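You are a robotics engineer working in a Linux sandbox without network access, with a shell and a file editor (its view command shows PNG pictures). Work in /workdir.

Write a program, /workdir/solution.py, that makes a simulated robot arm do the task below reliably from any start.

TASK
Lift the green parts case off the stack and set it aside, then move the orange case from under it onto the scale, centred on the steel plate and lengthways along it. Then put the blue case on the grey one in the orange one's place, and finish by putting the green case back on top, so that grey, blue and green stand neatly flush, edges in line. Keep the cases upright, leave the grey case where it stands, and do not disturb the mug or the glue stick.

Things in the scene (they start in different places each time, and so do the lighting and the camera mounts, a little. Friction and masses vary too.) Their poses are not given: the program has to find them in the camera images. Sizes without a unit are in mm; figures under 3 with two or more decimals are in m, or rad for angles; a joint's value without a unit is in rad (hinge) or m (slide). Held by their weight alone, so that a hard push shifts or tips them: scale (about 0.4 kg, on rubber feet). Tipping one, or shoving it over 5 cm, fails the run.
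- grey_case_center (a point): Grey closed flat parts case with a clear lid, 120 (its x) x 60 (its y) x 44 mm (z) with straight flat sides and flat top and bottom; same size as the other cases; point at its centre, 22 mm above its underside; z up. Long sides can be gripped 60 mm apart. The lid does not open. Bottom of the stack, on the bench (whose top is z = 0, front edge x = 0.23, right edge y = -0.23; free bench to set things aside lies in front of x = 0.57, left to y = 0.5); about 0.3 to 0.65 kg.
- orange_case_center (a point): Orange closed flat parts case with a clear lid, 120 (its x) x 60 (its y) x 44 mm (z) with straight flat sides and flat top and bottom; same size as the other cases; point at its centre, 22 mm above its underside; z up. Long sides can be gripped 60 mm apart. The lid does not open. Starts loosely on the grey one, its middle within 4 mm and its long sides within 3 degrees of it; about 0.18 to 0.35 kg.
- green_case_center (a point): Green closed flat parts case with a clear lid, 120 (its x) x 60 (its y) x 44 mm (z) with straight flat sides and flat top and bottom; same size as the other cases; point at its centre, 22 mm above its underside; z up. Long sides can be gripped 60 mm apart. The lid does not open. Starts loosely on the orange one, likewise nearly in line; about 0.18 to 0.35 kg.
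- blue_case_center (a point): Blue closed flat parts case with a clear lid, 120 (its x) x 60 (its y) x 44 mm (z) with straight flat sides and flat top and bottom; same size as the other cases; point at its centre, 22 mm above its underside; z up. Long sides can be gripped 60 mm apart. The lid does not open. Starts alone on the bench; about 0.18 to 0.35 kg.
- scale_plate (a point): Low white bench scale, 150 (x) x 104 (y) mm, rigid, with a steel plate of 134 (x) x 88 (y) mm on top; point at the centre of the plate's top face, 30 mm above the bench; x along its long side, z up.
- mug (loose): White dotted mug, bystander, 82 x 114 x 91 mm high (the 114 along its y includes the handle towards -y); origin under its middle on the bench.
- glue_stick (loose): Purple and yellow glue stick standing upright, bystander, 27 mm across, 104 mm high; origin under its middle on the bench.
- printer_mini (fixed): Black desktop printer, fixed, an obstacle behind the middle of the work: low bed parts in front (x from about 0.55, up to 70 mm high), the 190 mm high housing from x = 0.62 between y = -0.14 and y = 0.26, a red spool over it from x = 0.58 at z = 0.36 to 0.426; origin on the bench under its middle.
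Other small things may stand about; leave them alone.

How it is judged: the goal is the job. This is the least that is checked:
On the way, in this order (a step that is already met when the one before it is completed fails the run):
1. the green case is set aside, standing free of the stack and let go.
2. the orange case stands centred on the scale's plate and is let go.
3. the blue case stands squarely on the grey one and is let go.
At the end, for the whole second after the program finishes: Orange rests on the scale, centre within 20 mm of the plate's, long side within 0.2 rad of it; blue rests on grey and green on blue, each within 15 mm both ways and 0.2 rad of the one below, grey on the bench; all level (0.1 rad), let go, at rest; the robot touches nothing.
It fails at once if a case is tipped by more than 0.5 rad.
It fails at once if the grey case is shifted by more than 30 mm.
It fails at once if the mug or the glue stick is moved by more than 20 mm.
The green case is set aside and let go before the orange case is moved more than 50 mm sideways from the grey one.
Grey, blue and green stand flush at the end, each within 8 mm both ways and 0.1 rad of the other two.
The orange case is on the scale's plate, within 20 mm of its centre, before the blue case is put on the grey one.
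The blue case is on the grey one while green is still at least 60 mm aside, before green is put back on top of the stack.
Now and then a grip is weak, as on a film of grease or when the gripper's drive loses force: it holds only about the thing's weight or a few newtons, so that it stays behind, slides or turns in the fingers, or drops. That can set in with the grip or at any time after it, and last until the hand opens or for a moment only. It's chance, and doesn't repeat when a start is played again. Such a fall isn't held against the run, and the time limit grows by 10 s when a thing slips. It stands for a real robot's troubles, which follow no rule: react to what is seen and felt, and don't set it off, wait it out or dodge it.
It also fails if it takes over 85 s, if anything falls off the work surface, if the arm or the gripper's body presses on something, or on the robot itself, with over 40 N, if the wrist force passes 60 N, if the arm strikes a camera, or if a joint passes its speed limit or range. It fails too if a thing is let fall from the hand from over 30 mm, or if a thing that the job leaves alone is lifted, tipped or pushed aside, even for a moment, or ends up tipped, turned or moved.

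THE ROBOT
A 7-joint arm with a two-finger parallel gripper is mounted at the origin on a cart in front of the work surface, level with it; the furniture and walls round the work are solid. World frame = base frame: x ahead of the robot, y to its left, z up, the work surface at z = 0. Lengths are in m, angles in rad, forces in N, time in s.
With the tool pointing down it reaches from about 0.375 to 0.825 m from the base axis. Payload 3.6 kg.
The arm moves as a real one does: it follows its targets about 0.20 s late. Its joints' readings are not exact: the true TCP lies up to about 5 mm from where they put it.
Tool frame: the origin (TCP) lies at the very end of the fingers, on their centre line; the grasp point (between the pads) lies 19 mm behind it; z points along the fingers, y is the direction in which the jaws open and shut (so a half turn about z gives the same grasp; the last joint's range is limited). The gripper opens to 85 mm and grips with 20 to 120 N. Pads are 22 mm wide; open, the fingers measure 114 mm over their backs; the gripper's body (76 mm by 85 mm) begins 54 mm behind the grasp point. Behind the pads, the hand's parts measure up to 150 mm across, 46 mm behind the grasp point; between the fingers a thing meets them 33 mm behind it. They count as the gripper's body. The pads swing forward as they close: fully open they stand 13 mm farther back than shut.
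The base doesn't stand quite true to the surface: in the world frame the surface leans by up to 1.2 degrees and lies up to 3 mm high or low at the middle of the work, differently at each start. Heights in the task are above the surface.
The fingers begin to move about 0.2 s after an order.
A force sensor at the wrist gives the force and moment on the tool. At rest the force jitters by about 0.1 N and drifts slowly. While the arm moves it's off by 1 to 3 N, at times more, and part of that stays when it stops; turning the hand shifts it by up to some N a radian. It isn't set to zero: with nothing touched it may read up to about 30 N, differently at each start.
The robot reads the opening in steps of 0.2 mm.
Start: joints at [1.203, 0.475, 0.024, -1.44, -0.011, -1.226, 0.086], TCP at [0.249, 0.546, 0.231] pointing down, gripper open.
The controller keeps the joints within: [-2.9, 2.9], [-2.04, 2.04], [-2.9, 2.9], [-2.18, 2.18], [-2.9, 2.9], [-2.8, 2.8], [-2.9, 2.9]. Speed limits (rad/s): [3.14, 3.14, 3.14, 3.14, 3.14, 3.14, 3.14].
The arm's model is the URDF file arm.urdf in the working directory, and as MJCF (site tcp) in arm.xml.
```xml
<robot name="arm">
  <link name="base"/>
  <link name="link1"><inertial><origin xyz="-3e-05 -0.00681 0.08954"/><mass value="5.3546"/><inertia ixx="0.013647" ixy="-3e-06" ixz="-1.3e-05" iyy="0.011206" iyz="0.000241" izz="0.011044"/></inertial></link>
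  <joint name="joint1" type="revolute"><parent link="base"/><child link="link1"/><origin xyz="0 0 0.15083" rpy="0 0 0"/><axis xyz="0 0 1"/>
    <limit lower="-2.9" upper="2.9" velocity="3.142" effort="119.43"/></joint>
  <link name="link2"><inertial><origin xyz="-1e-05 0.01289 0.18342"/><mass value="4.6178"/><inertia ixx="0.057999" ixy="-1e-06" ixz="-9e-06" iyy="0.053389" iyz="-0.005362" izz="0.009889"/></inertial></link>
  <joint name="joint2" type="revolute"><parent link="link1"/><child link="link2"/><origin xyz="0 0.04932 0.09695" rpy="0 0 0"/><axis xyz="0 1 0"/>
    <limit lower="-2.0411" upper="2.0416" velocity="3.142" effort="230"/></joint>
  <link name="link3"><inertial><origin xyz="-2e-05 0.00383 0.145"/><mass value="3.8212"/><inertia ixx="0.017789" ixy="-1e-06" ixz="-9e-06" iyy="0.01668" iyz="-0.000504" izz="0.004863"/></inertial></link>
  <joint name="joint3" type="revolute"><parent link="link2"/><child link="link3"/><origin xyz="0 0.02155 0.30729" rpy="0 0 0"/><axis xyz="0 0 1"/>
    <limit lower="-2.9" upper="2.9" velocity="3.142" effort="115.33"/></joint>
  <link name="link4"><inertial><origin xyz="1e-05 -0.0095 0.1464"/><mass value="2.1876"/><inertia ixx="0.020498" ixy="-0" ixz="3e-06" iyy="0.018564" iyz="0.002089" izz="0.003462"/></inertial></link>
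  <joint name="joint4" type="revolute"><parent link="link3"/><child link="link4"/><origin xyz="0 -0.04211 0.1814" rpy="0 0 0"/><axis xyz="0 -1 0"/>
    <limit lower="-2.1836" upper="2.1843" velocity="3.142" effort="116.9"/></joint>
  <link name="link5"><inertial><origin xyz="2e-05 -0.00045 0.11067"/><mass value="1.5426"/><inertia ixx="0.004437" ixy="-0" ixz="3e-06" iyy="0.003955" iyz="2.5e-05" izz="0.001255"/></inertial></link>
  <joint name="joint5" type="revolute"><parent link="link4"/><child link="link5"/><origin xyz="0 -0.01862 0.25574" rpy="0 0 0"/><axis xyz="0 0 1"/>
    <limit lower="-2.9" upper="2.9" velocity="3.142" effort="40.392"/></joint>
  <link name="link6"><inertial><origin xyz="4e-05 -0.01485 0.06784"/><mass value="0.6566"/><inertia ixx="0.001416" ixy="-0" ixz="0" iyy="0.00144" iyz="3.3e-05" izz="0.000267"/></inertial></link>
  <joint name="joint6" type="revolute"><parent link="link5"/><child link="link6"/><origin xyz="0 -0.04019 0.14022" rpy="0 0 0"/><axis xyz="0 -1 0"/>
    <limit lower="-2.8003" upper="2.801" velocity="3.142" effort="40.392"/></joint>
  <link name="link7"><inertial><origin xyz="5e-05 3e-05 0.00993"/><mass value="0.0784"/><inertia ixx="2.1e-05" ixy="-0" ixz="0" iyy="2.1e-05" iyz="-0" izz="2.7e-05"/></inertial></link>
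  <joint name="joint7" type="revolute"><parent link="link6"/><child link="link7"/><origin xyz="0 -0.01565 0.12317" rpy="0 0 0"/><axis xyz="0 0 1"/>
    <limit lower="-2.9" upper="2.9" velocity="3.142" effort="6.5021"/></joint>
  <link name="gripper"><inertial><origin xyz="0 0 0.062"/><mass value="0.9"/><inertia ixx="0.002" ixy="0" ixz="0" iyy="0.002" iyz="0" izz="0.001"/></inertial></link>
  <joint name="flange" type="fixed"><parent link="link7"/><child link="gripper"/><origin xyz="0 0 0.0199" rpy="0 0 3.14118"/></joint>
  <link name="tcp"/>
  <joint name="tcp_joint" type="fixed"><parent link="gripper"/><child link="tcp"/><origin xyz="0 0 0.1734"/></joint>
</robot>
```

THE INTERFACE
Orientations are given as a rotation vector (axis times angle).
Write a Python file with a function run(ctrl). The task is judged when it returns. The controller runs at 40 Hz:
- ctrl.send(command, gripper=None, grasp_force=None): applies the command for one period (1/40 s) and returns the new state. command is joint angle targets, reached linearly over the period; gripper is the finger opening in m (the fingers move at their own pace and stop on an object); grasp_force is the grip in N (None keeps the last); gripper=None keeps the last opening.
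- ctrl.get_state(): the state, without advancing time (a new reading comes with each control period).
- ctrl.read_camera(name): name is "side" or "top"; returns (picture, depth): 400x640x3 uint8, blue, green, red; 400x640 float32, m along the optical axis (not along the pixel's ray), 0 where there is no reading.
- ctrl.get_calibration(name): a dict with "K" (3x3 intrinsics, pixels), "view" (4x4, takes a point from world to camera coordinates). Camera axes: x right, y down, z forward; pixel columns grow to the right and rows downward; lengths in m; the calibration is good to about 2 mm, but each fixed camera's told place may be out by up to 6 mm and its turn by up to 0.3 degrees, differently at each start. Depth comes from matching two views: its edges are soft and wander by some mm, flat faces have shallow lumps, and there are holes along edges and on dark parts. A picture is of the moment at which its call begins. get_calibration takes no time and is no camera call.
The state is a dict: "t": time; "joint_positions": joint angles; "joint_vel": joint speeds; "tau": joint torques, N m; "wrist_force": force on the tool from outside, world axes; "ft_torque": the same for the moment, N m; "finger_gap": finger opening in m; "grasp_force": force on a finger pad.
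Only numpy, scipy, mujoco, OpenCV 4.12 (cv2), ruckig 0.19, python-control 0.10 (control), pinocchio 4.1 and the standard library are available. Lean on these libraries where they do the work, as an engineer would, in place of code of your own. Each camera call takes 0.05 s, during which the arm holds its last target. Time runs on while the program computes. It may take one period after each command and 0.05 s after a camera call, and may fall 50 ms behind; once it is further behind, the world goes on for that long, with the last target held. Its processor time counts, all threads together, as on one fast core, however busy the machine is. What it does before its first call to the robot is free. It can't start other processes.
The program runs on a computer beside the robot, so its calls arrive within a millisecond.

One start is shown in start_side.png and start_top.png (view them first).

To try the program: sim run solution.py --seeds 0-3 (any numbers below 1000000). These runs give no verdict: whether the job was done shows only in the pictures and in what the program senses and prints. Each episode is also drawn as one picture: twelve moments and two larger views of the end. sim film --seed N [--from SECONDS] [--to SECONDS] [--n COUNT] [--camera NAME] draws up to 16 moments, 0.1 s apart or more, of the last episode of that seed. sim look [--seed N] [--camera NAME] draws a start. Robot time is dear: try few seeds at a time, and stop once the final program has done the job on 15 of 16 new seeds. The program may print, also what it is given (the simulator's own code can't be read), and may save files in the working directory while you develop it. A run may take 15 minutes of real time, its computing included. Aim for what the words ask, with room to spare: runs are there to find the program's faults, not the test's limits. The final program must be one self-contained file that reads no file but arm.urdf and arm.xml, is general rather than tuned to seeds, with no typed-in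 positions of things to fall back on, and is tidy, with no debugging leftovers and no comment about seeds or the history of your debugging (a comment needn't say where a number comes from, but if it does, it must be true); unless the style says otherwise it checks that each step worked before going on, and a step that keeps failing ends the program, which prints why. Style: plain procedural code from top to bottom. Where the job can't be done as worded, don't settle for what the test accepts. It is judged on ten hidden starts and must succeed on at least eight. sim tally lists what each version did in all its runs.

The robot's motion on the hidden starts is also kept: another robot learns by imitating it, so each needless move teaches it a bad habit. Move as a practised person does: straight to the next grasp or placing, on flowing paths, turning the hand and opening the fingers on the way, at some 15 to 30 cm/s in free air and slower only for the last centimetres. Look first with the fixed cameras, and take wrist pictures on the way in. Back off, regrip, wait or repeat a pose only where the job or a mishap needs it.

View /workdir/start_side.png

View /workdir/start_top.png

```bash
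cd /workdir; ls -la; cat arm.xml; sim --help; nproc
```

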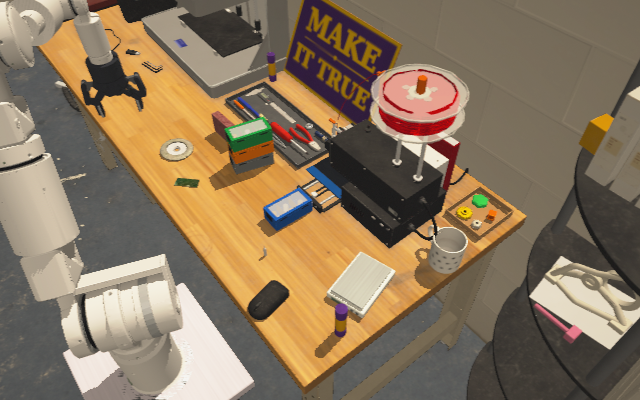

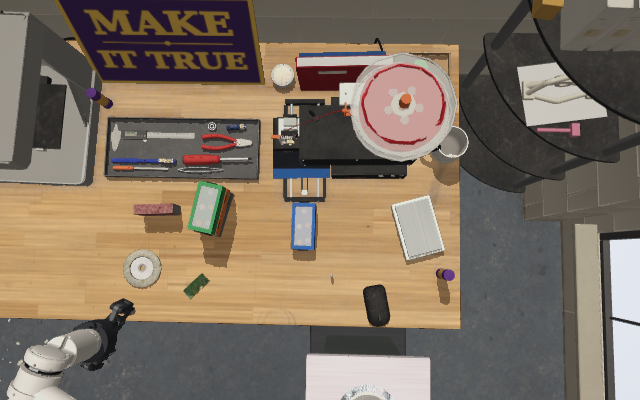

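```text
total 692
drwxr-xr-x  3 agent agent   4096 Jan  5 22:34 .
drwxr-xr-x 23 root  root    4096 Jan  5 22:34 ..
-rw-r--r--  1 agent agent   3479 Jan  1  1970 arm.urdf
-rw-r--r--  1 agent agent   2422 Jan  1  1970 arm.xml
drwxr-xr-x  2 agent agent   4096 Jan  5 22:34 pics
-rw-r--r--  1 agent agent 369211 Jan  1  1970 start_side.png
-rw-r--r--  1 agent agent 314682 Jan  1  1970 start_top.png
<mujoco model="arm">
  <compiler angle="radian" eulerseq="XYZ"/>
  <worldbody>
    <body name="link1" pos="0 0 0.15083" euler="0 0 0">
      <joint name="joint1" axis="0 0 1" range="-2.9 2.9" armature="0.695"/>
      <inertial pos="-3e-05 -0.00681 0.08954" mass="5.3546" fullinertia="0.013647 0.011206 0.011044 -3e-06 -1.3e-05 0.000241"/>
      <body name="link2" pos="0 0.04932 0.09695" euler="0 0 0">
        <joint name="joint2" axis="0 1 0" range="-2.0411 2.0416" armature="1.37"/>
        <inertial pos="-1e-05 0.01289 0.18342" mass="4.6178" fullinertia="0.057999 0.053389 0.009889 -1e-06 -9e-06 -0.005362"/>
        <body name="link3" pos="0 0.02155 0.30729" euler="0 0 0">
          <joint name="joint3" axis="0 0 1" range="-2.9 2.9" armature="0.344"/>
          <inertial pos="-2e-05 0.00383 0.145" mass="3.8212" fullinertia="0.017789 0.01668 0.004863 -1e-06 -9e-06 -0.000504"/>
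          <body name="link4" pos="0 -0.04211 0.1814" euler="0 0 0">
            <joint name="joint4" axis="0 -1 0" range="-2.1836 2.1843" armature="0.401"/>
            <inertial pos="1e-05 -0.0095 0.1464" mass="2.1876" fullinertia="0.020498 0.018564 0.003462 -0 3e-06 0.002089"/>
            <body name="link5" pos="0 -0.01862 0.25574" euler="0 0 0">
              <joint name="joint5" axis="0 0 1" range="-2.9 2.9" armature="0.0459"/>
              <inertial pos="2e-05 -0.00045 0.11067" mass="1.5426" fullinertia="0.004437 0.003955 0.001255 -0 3e-06 2.5e-05"/>
              <body name="link6" pos="0 -0.04019 0.14022" euler="0 0 0">
                <joint name="joint6" axis="0 -1 0" range="-2.8003 2.801" armature="0.0444"/>
                <inertial pos="4e-05 -0.01485 0.06784" mass="0.6566" fullinertia="0.001416 0.00144 0.000267 -0 0 3.3e-05"/>
                <body name="link7" pos="0 -0.01565 0.12317" euler="0 0 0">
                  <joint name="joint7" axis="0 0 1" range="-2.9 2.9" armature="0.00409"/>
                  <inertial pos="5e-05 3e-05 0.00993" mass="0.0784" fullinertia="2.1e-05 2.1e-05 2.7e-05 -0 0 -0"/>
                  <body name="gripper" pos="0 0 0.0199" euler="0 0 3.14118">
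                    <inertial pos="0 0 0.062" mass="0.9" diaginertia="0.002 0.002 0.001"/>
                    <site name="tcp" pos="0 0 0.1734"/>
                  </body>
                </body>
              </body>
            </body>
          </body>
        </body>
      </body>
    </body>
  </worldbody>
</mujoco>usage: sim [-h] {run,look,film,tally} ...

positional arguments:
  {run,look,film,tally}

options:
  -h, --help            show this help message and exit
4
```

```bash
cd /workdir; for c in run look film tally; do sim $c --help; done; for s in 1 2 3 4 5 6; do sim look --seed $s --camera top; done; ls pics
```

```text
usage: sim run [-h] [--seeds SEEDS] [--film] program

positional arguments:
  program

options:
  -h, --help     show this help message and exit
  --seeds SEEDS
  --film
usage: sim look [-h] [--seed SEED] [--camera CAMERA]

options:
  -h, --help       show this help message and exit
  --seed SEED
  --camera CAMERA
usage: sim film [-h] [--seed SEED] [--from START] [--to STOP] [--n N]
                [--camera CAMERA]

options:
  -h, --help       show this help message and exit
  --seed SEED
  --from START
  --to STOP
  --n N
  --camera CAMERA
usage: sim tally [-h] [program]

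positional arguments:
  program

options:
  -h, --help  show this help message and exit
picture: /workdir/pics/look_1.png
picture: /workdir/pics/look_2.png
picture: /workdir/pics/look_3.png
picture: /workdir/pics/look_4.png
picture: /workdir/pics/look_5.png
picture: /workdir/pics/look_6.png
look_1.png
look_2.png
look_3.png
look_4.png
look_5.png
look_6.png
```

```bash
cd /workdir; python -c "
import cv2,numpy as np
I=[cv2.imread(f'pics/look_{i}.png') for i in range(1,7)];print(I[0].shape)
cv2.imwrite('pics/m.png',np.vstack([np.hstack(I[i:i+2]) for i in (0,2,4)]))"
mkdir -p data; cat > cap.py <<'E'
import numpy as np, pickle, time, os
def run(ctrl):
    d={}
    s=ctrl.get_state(); print(s)
    for n in ('top','side'):
        d[n]=[ctrl.read_camera(n) for _ in range(3)]; d[n+'c']=ctrl.get_calibration(n)
    d['s']=s
    pickle.dump(d,open('data/c_%d.pkl'%(time.time_ns()),'wb'))
    print(d['topc'],d['sidec'])
E
sim run cap.py --seeds 0; ls data
```

View /workdir/pics/m.png

```text
(400, 640, 3)
seed 0: ran (1.6 s)
  peaks (forces smoothed over 0.04 s; joint_speed as a share of its limit): {'wrist_N': 0.07, 'joint_speed': 0.0}
  printed:
    {'t': 0.0, 'joint_positions': array([ 1.20641617,  0.47555396,  0.0264289 , -1.44378728, -0.01135029,
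           -1.2239865 ,  0.08463335]), 'joint_vel': array([-0.0008304 , -0.00162224, -0.00212609, -0.00023896,  0.00124318,
            0.00428753,  0.00011499]), 'tau': array([-1.28857433e-01, -4.86709571e+01, -2.52744303e+00,  1.36024112e+01,
           -1.75559424e+00,  6.20894045e-02,  1.12800000e-02]), 'wrist_force': array([  4.77170044,   9.08709637, -15.21552035]), 'ft_torque': array([ 0.21075117, -0.27786766, -0.10121899]), 'grasp_force': 0.0, 'finger_gap': 0.085478}
    {'K': array([[532.36840061,   0.        , 322.49307021],
           [  0.        , 532.36840061, 196.43499205],
           [  0.        ,   0.        ,   1.        ]]), 'view': array([[ 0.00266119, -0.99995342, -0.00927762,  0.12260953],
           [-0.99469834, -0.00169322, -0.10282193,  0.55159685],
           [ 0.10280144,  0.00950206, -0.99465651,  1.35141168],
           [ 0.        ,  0.        ,  0.        ,  1.        ]])} {'K': array([[509.35430548,   0.        , 321.14221517],
           [  0.        , 509.35430548, 201.50288101],
           [  0.        ,   0.        ,   1.        ]]), 'view': array([[ 0.75435054, -0.65599509, -0.02501393, -0.33126319],
           [-0.49640299, -0.54506737, -0.6756372 ,  0.3758163 ],
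           [ 0.42958041,  0.52208428, -0.7368098 ,  1.1048275 ],
           [ 0.        ,  0.        ,  0.        ,  1.        ]])}
1 run
c_1799188490746111433.pkl
```

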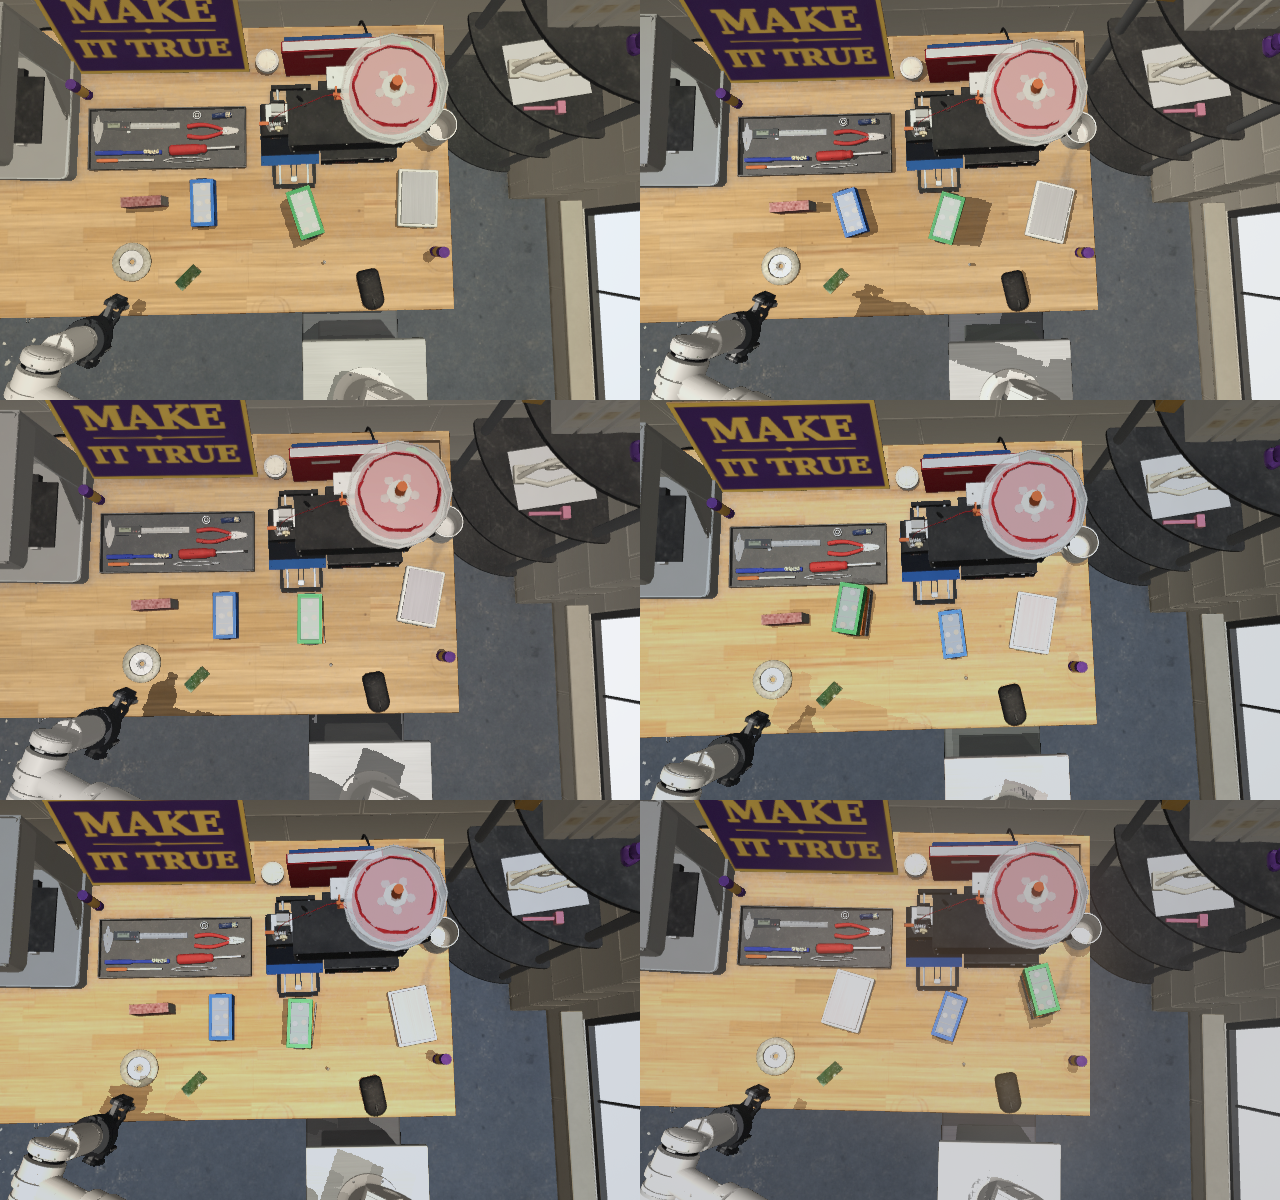

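```bash
cd /workdir; mv data/c_* data/s0.pkl; for s in 1 2 3 4 5 6 7 8 9 10 11; do sim run cap.py --seeds $s >/dev/null; mv data/c_* data/s$s.pkl; done
cat > v.py <<'E'
import pickle,numpy as np,cv2
def cloud(dep,c):
    K=c['K'];T=np.linalg.inv(c['view'])
    v,u=np.mgrid[:400,:640]
    p=np.stack([(u-K[0,2])/K[0,0]*dep,(v-K[1,2])/K[1,1]*dep,dep],-1)
    return p@T[:3,:3].T+T[:3,3]
if __name__=='__main__':
  rows=[]
  for s in (0,6,7):
    d=pickle.load(open(f'data/s{s}.pkl','rb'))
    im,dep=d['top'][0];P=cloud(dep,d['topc'])
    h=cv2.applyColorMap(np.clip((P[...,2]+.015)/.16*255,0,255).astype('u1'),cv2.COLORMAP_TURBO);h[dep==0]=0
    rows.append(cv2.resize(np.hstack([im[140:340,110:480],h[140:340,110:480]]),None,fx=2.5,fy=2.5,interpolation=cv2.INTER_NEAREST))
    print(np.std((d['top'][1][1]-dep)[250:300,230:300]),np.std(P[250:300,230:300,2]),np.linalg.inv(d['topc']['view'])[:3,3],np.linalg.inv(d['sidec']['view'])[:3,3])
  cv2.imwrite('pics/m.png',np.vstack(rows))
  I=[pickle.load(open(f'data/s{s}.pkl','rb'))['side'][0][0] for s in range(6,12)]
  cv2.imwrite('pics/m2.png',np.vstack([np.hstack(I[i:i+2]) for i in (0,2,4)]))
E
python v.py
```

View /workdir/pics/m.png

View /workdir/pics/m2.png

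```text
0.1276491 0.07421253353231153 [0.40941912 0.11069659 1.4020442 ] [-0.03816735 -0.5892749   1.059677  ]
0.10907981 0.07941242287683396 [0.41340613 0.09032548 1.42645841] [-0.02010125 -0.58629968  1.09672372]
0.12114555 0.08798159946175566 [0.39698725 0.10193679 1.39170923] [-0.04658844 -0.61352462  1.04319265]
```

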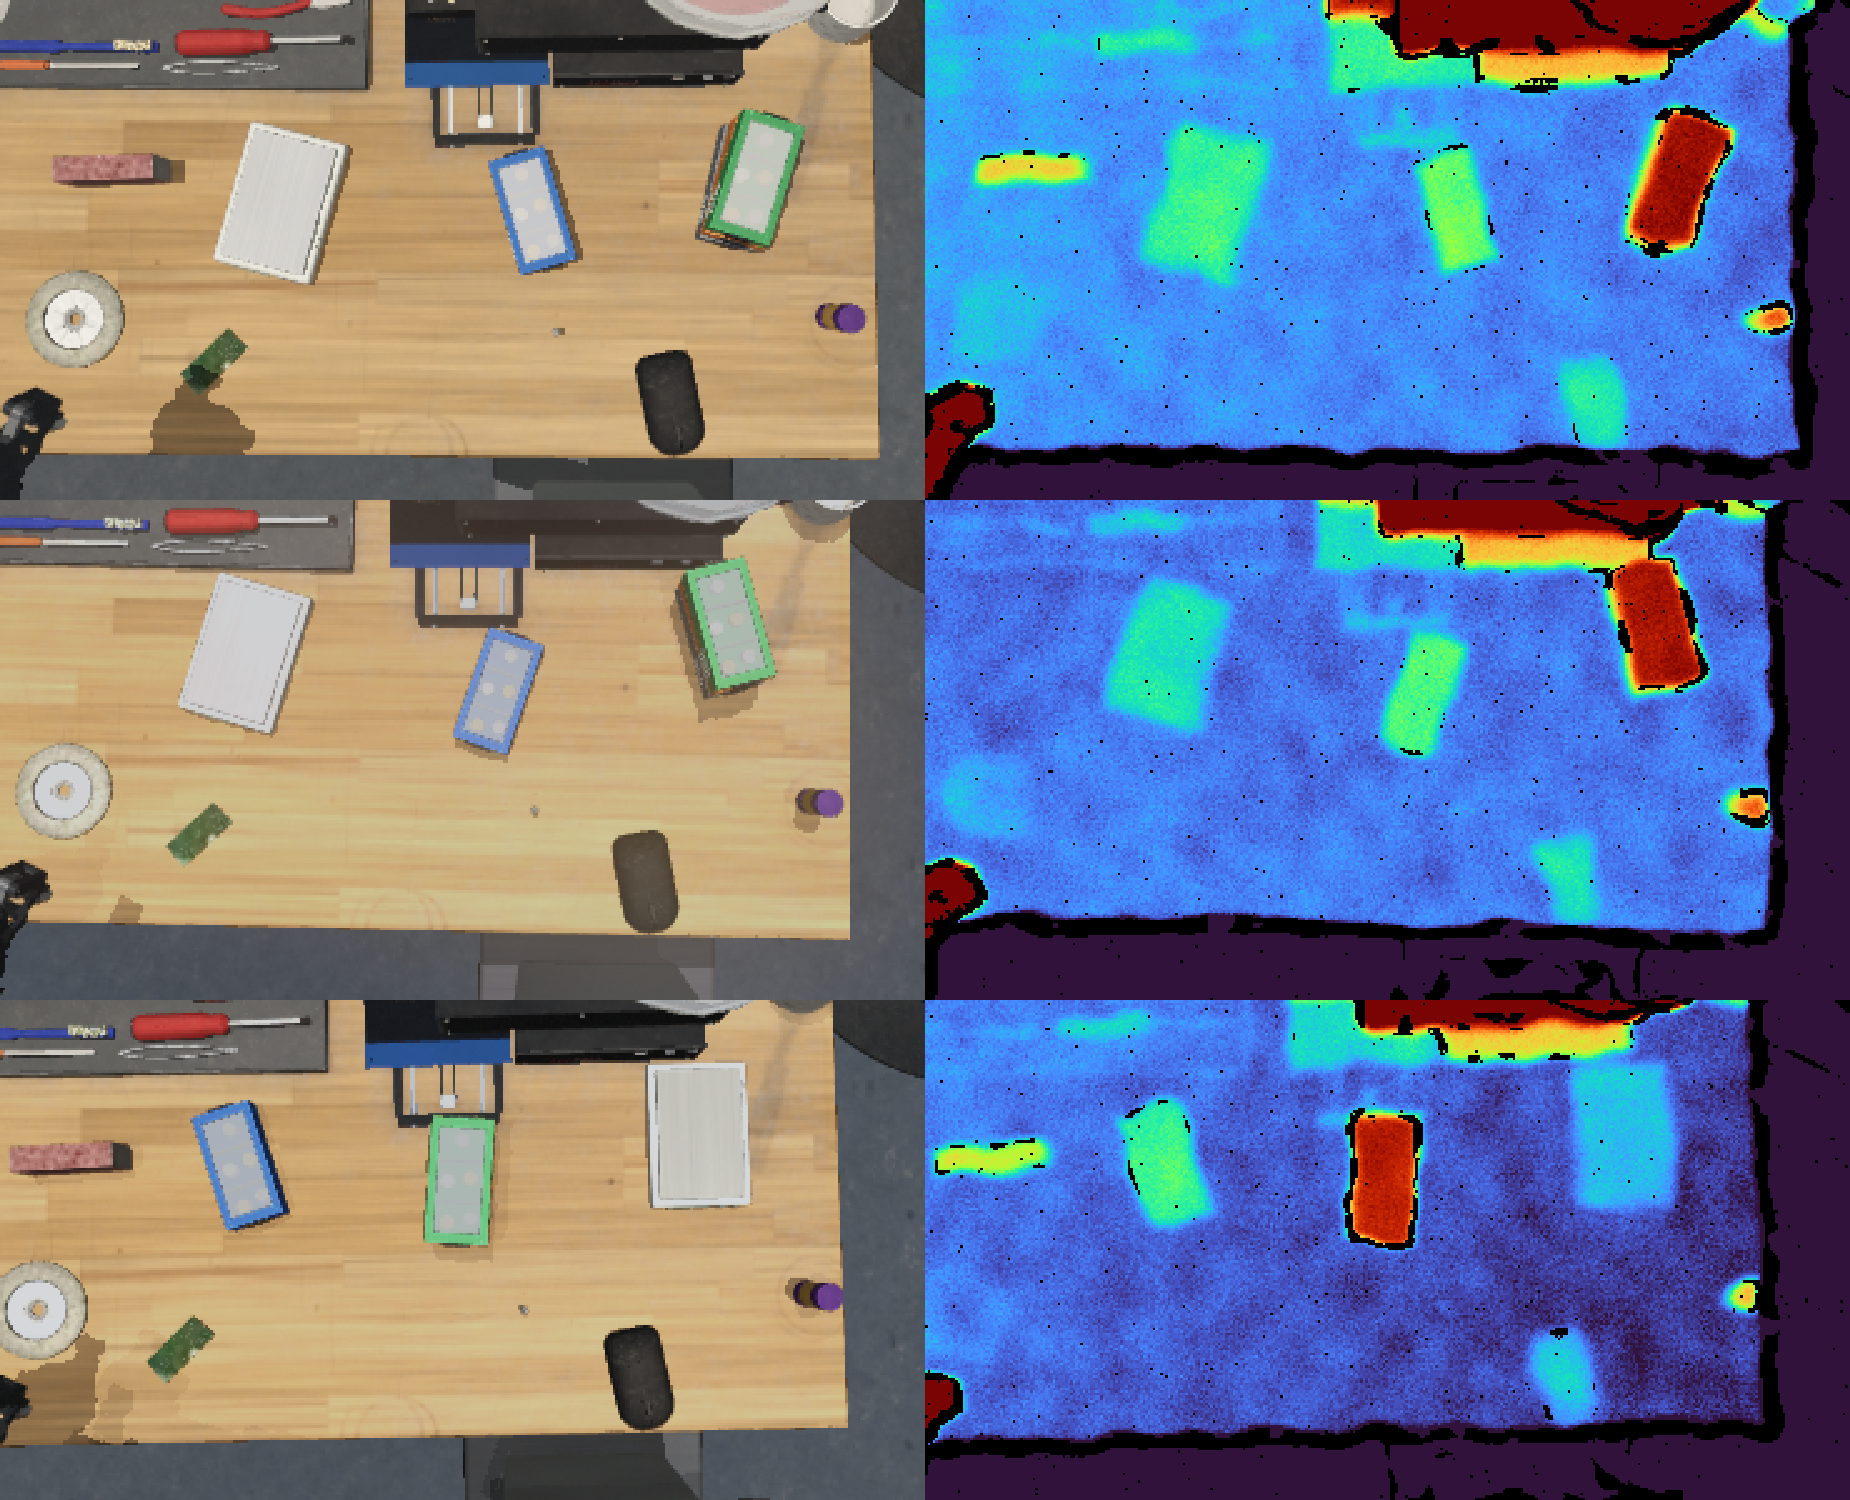

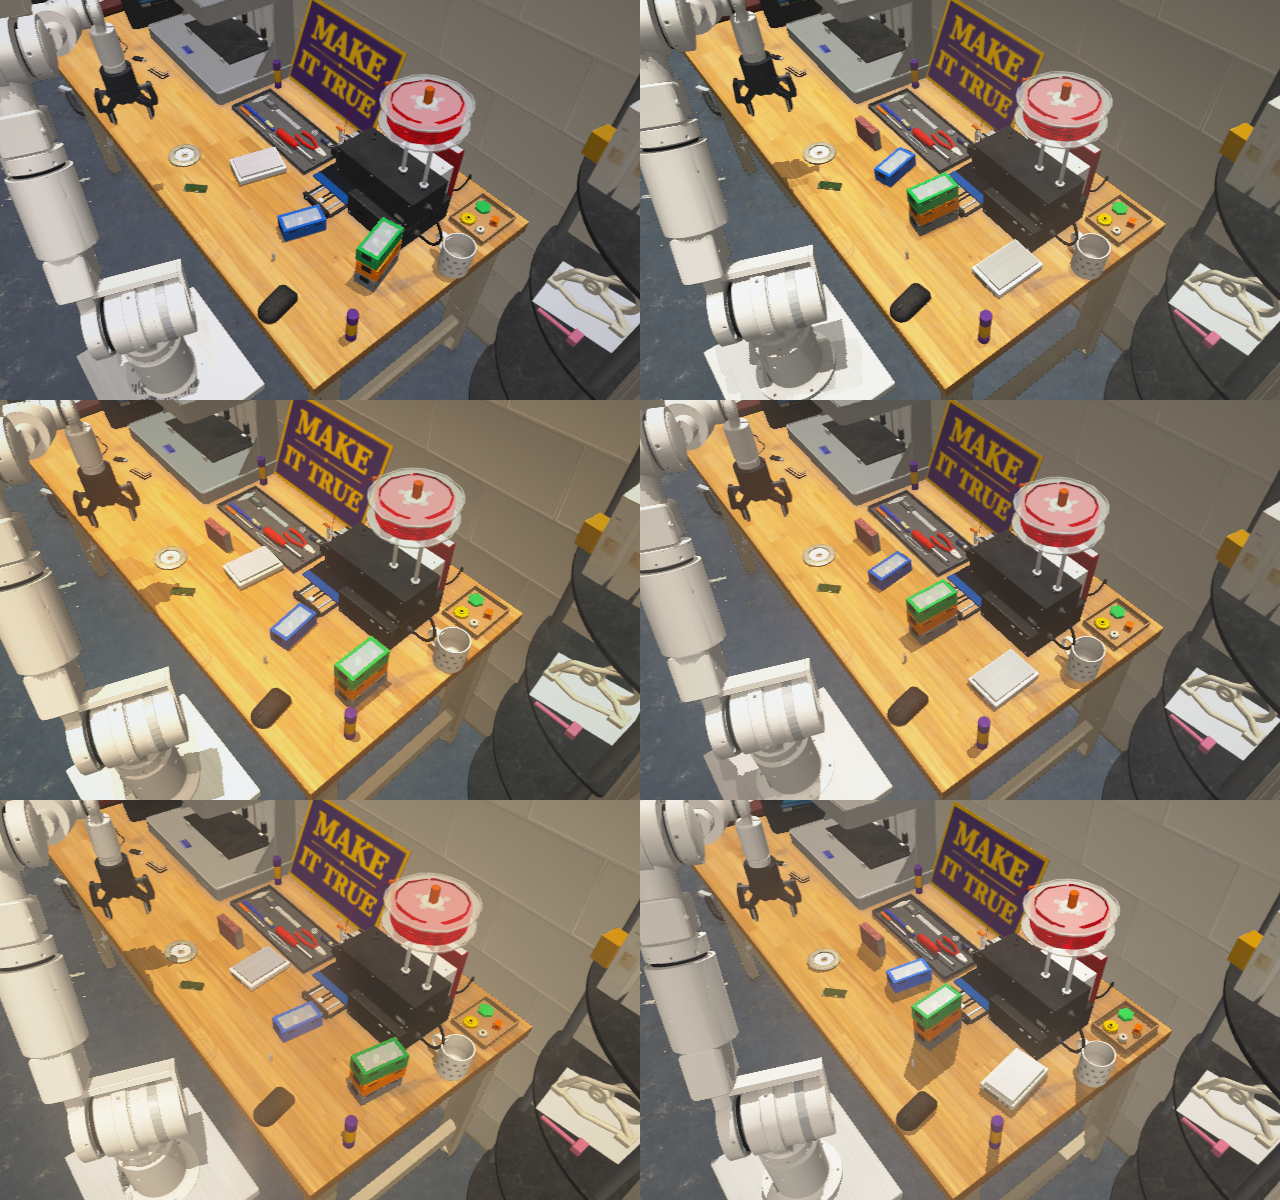

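```bash
cd /workdir; cat > v2.py <<'E'
from v import *
rows=[]
for s in (0,4,8,10):
    d=pickle.load(open(f'data/s{s}.pkl','rb'))
    a=d['top'][0][0][160:265,170:460];b=d['side'][0][0][110:320,210:420]
    rows.append(np.hstack([cv2.resize(a,None,fx=4,fy=4,interpolation=cv2.INTER_CUBIC),cv2.resize(b,None,fx=2,fy=2,interpolation=cv2.INTER_CUBIC)]))
cv2.imwrite('pics/m.png',np.vstack(rows))
d=pickle.load(open(f'data/s8.pkl','rb'))
cv2.imwrite('pics/m2.png',cv2.resize(d['side'][0][0][130:330,210:410],None,fx=6,fy=6,interpolation=cv2.INTER_CUBIC))
for n in('top','side'):
  D=np.array([x[1] for x in d[n]])[:,255:275,240:290] if n=='top' else np.array([x[1] for x in d[n]])[:,200:240,210:250]
  ok=(D>0).all(0);print(np.std((D[0]-D[1])[ok])/1.41,cloud(d[n][0][1],d[n+'c'])[...,2][255:275,240:290][ok].std() if n=='top' else '')
  print(np.std(d[n][0][0].astype(float)-d[n][1][0]))
E
python v2.py
```

View /workdir/pics/m.png

View /workdir/pics/m2.png

```text
0.003208424 0.003482381463212583
1.0971676642807273
0.003470703 
0.85903396961949
```

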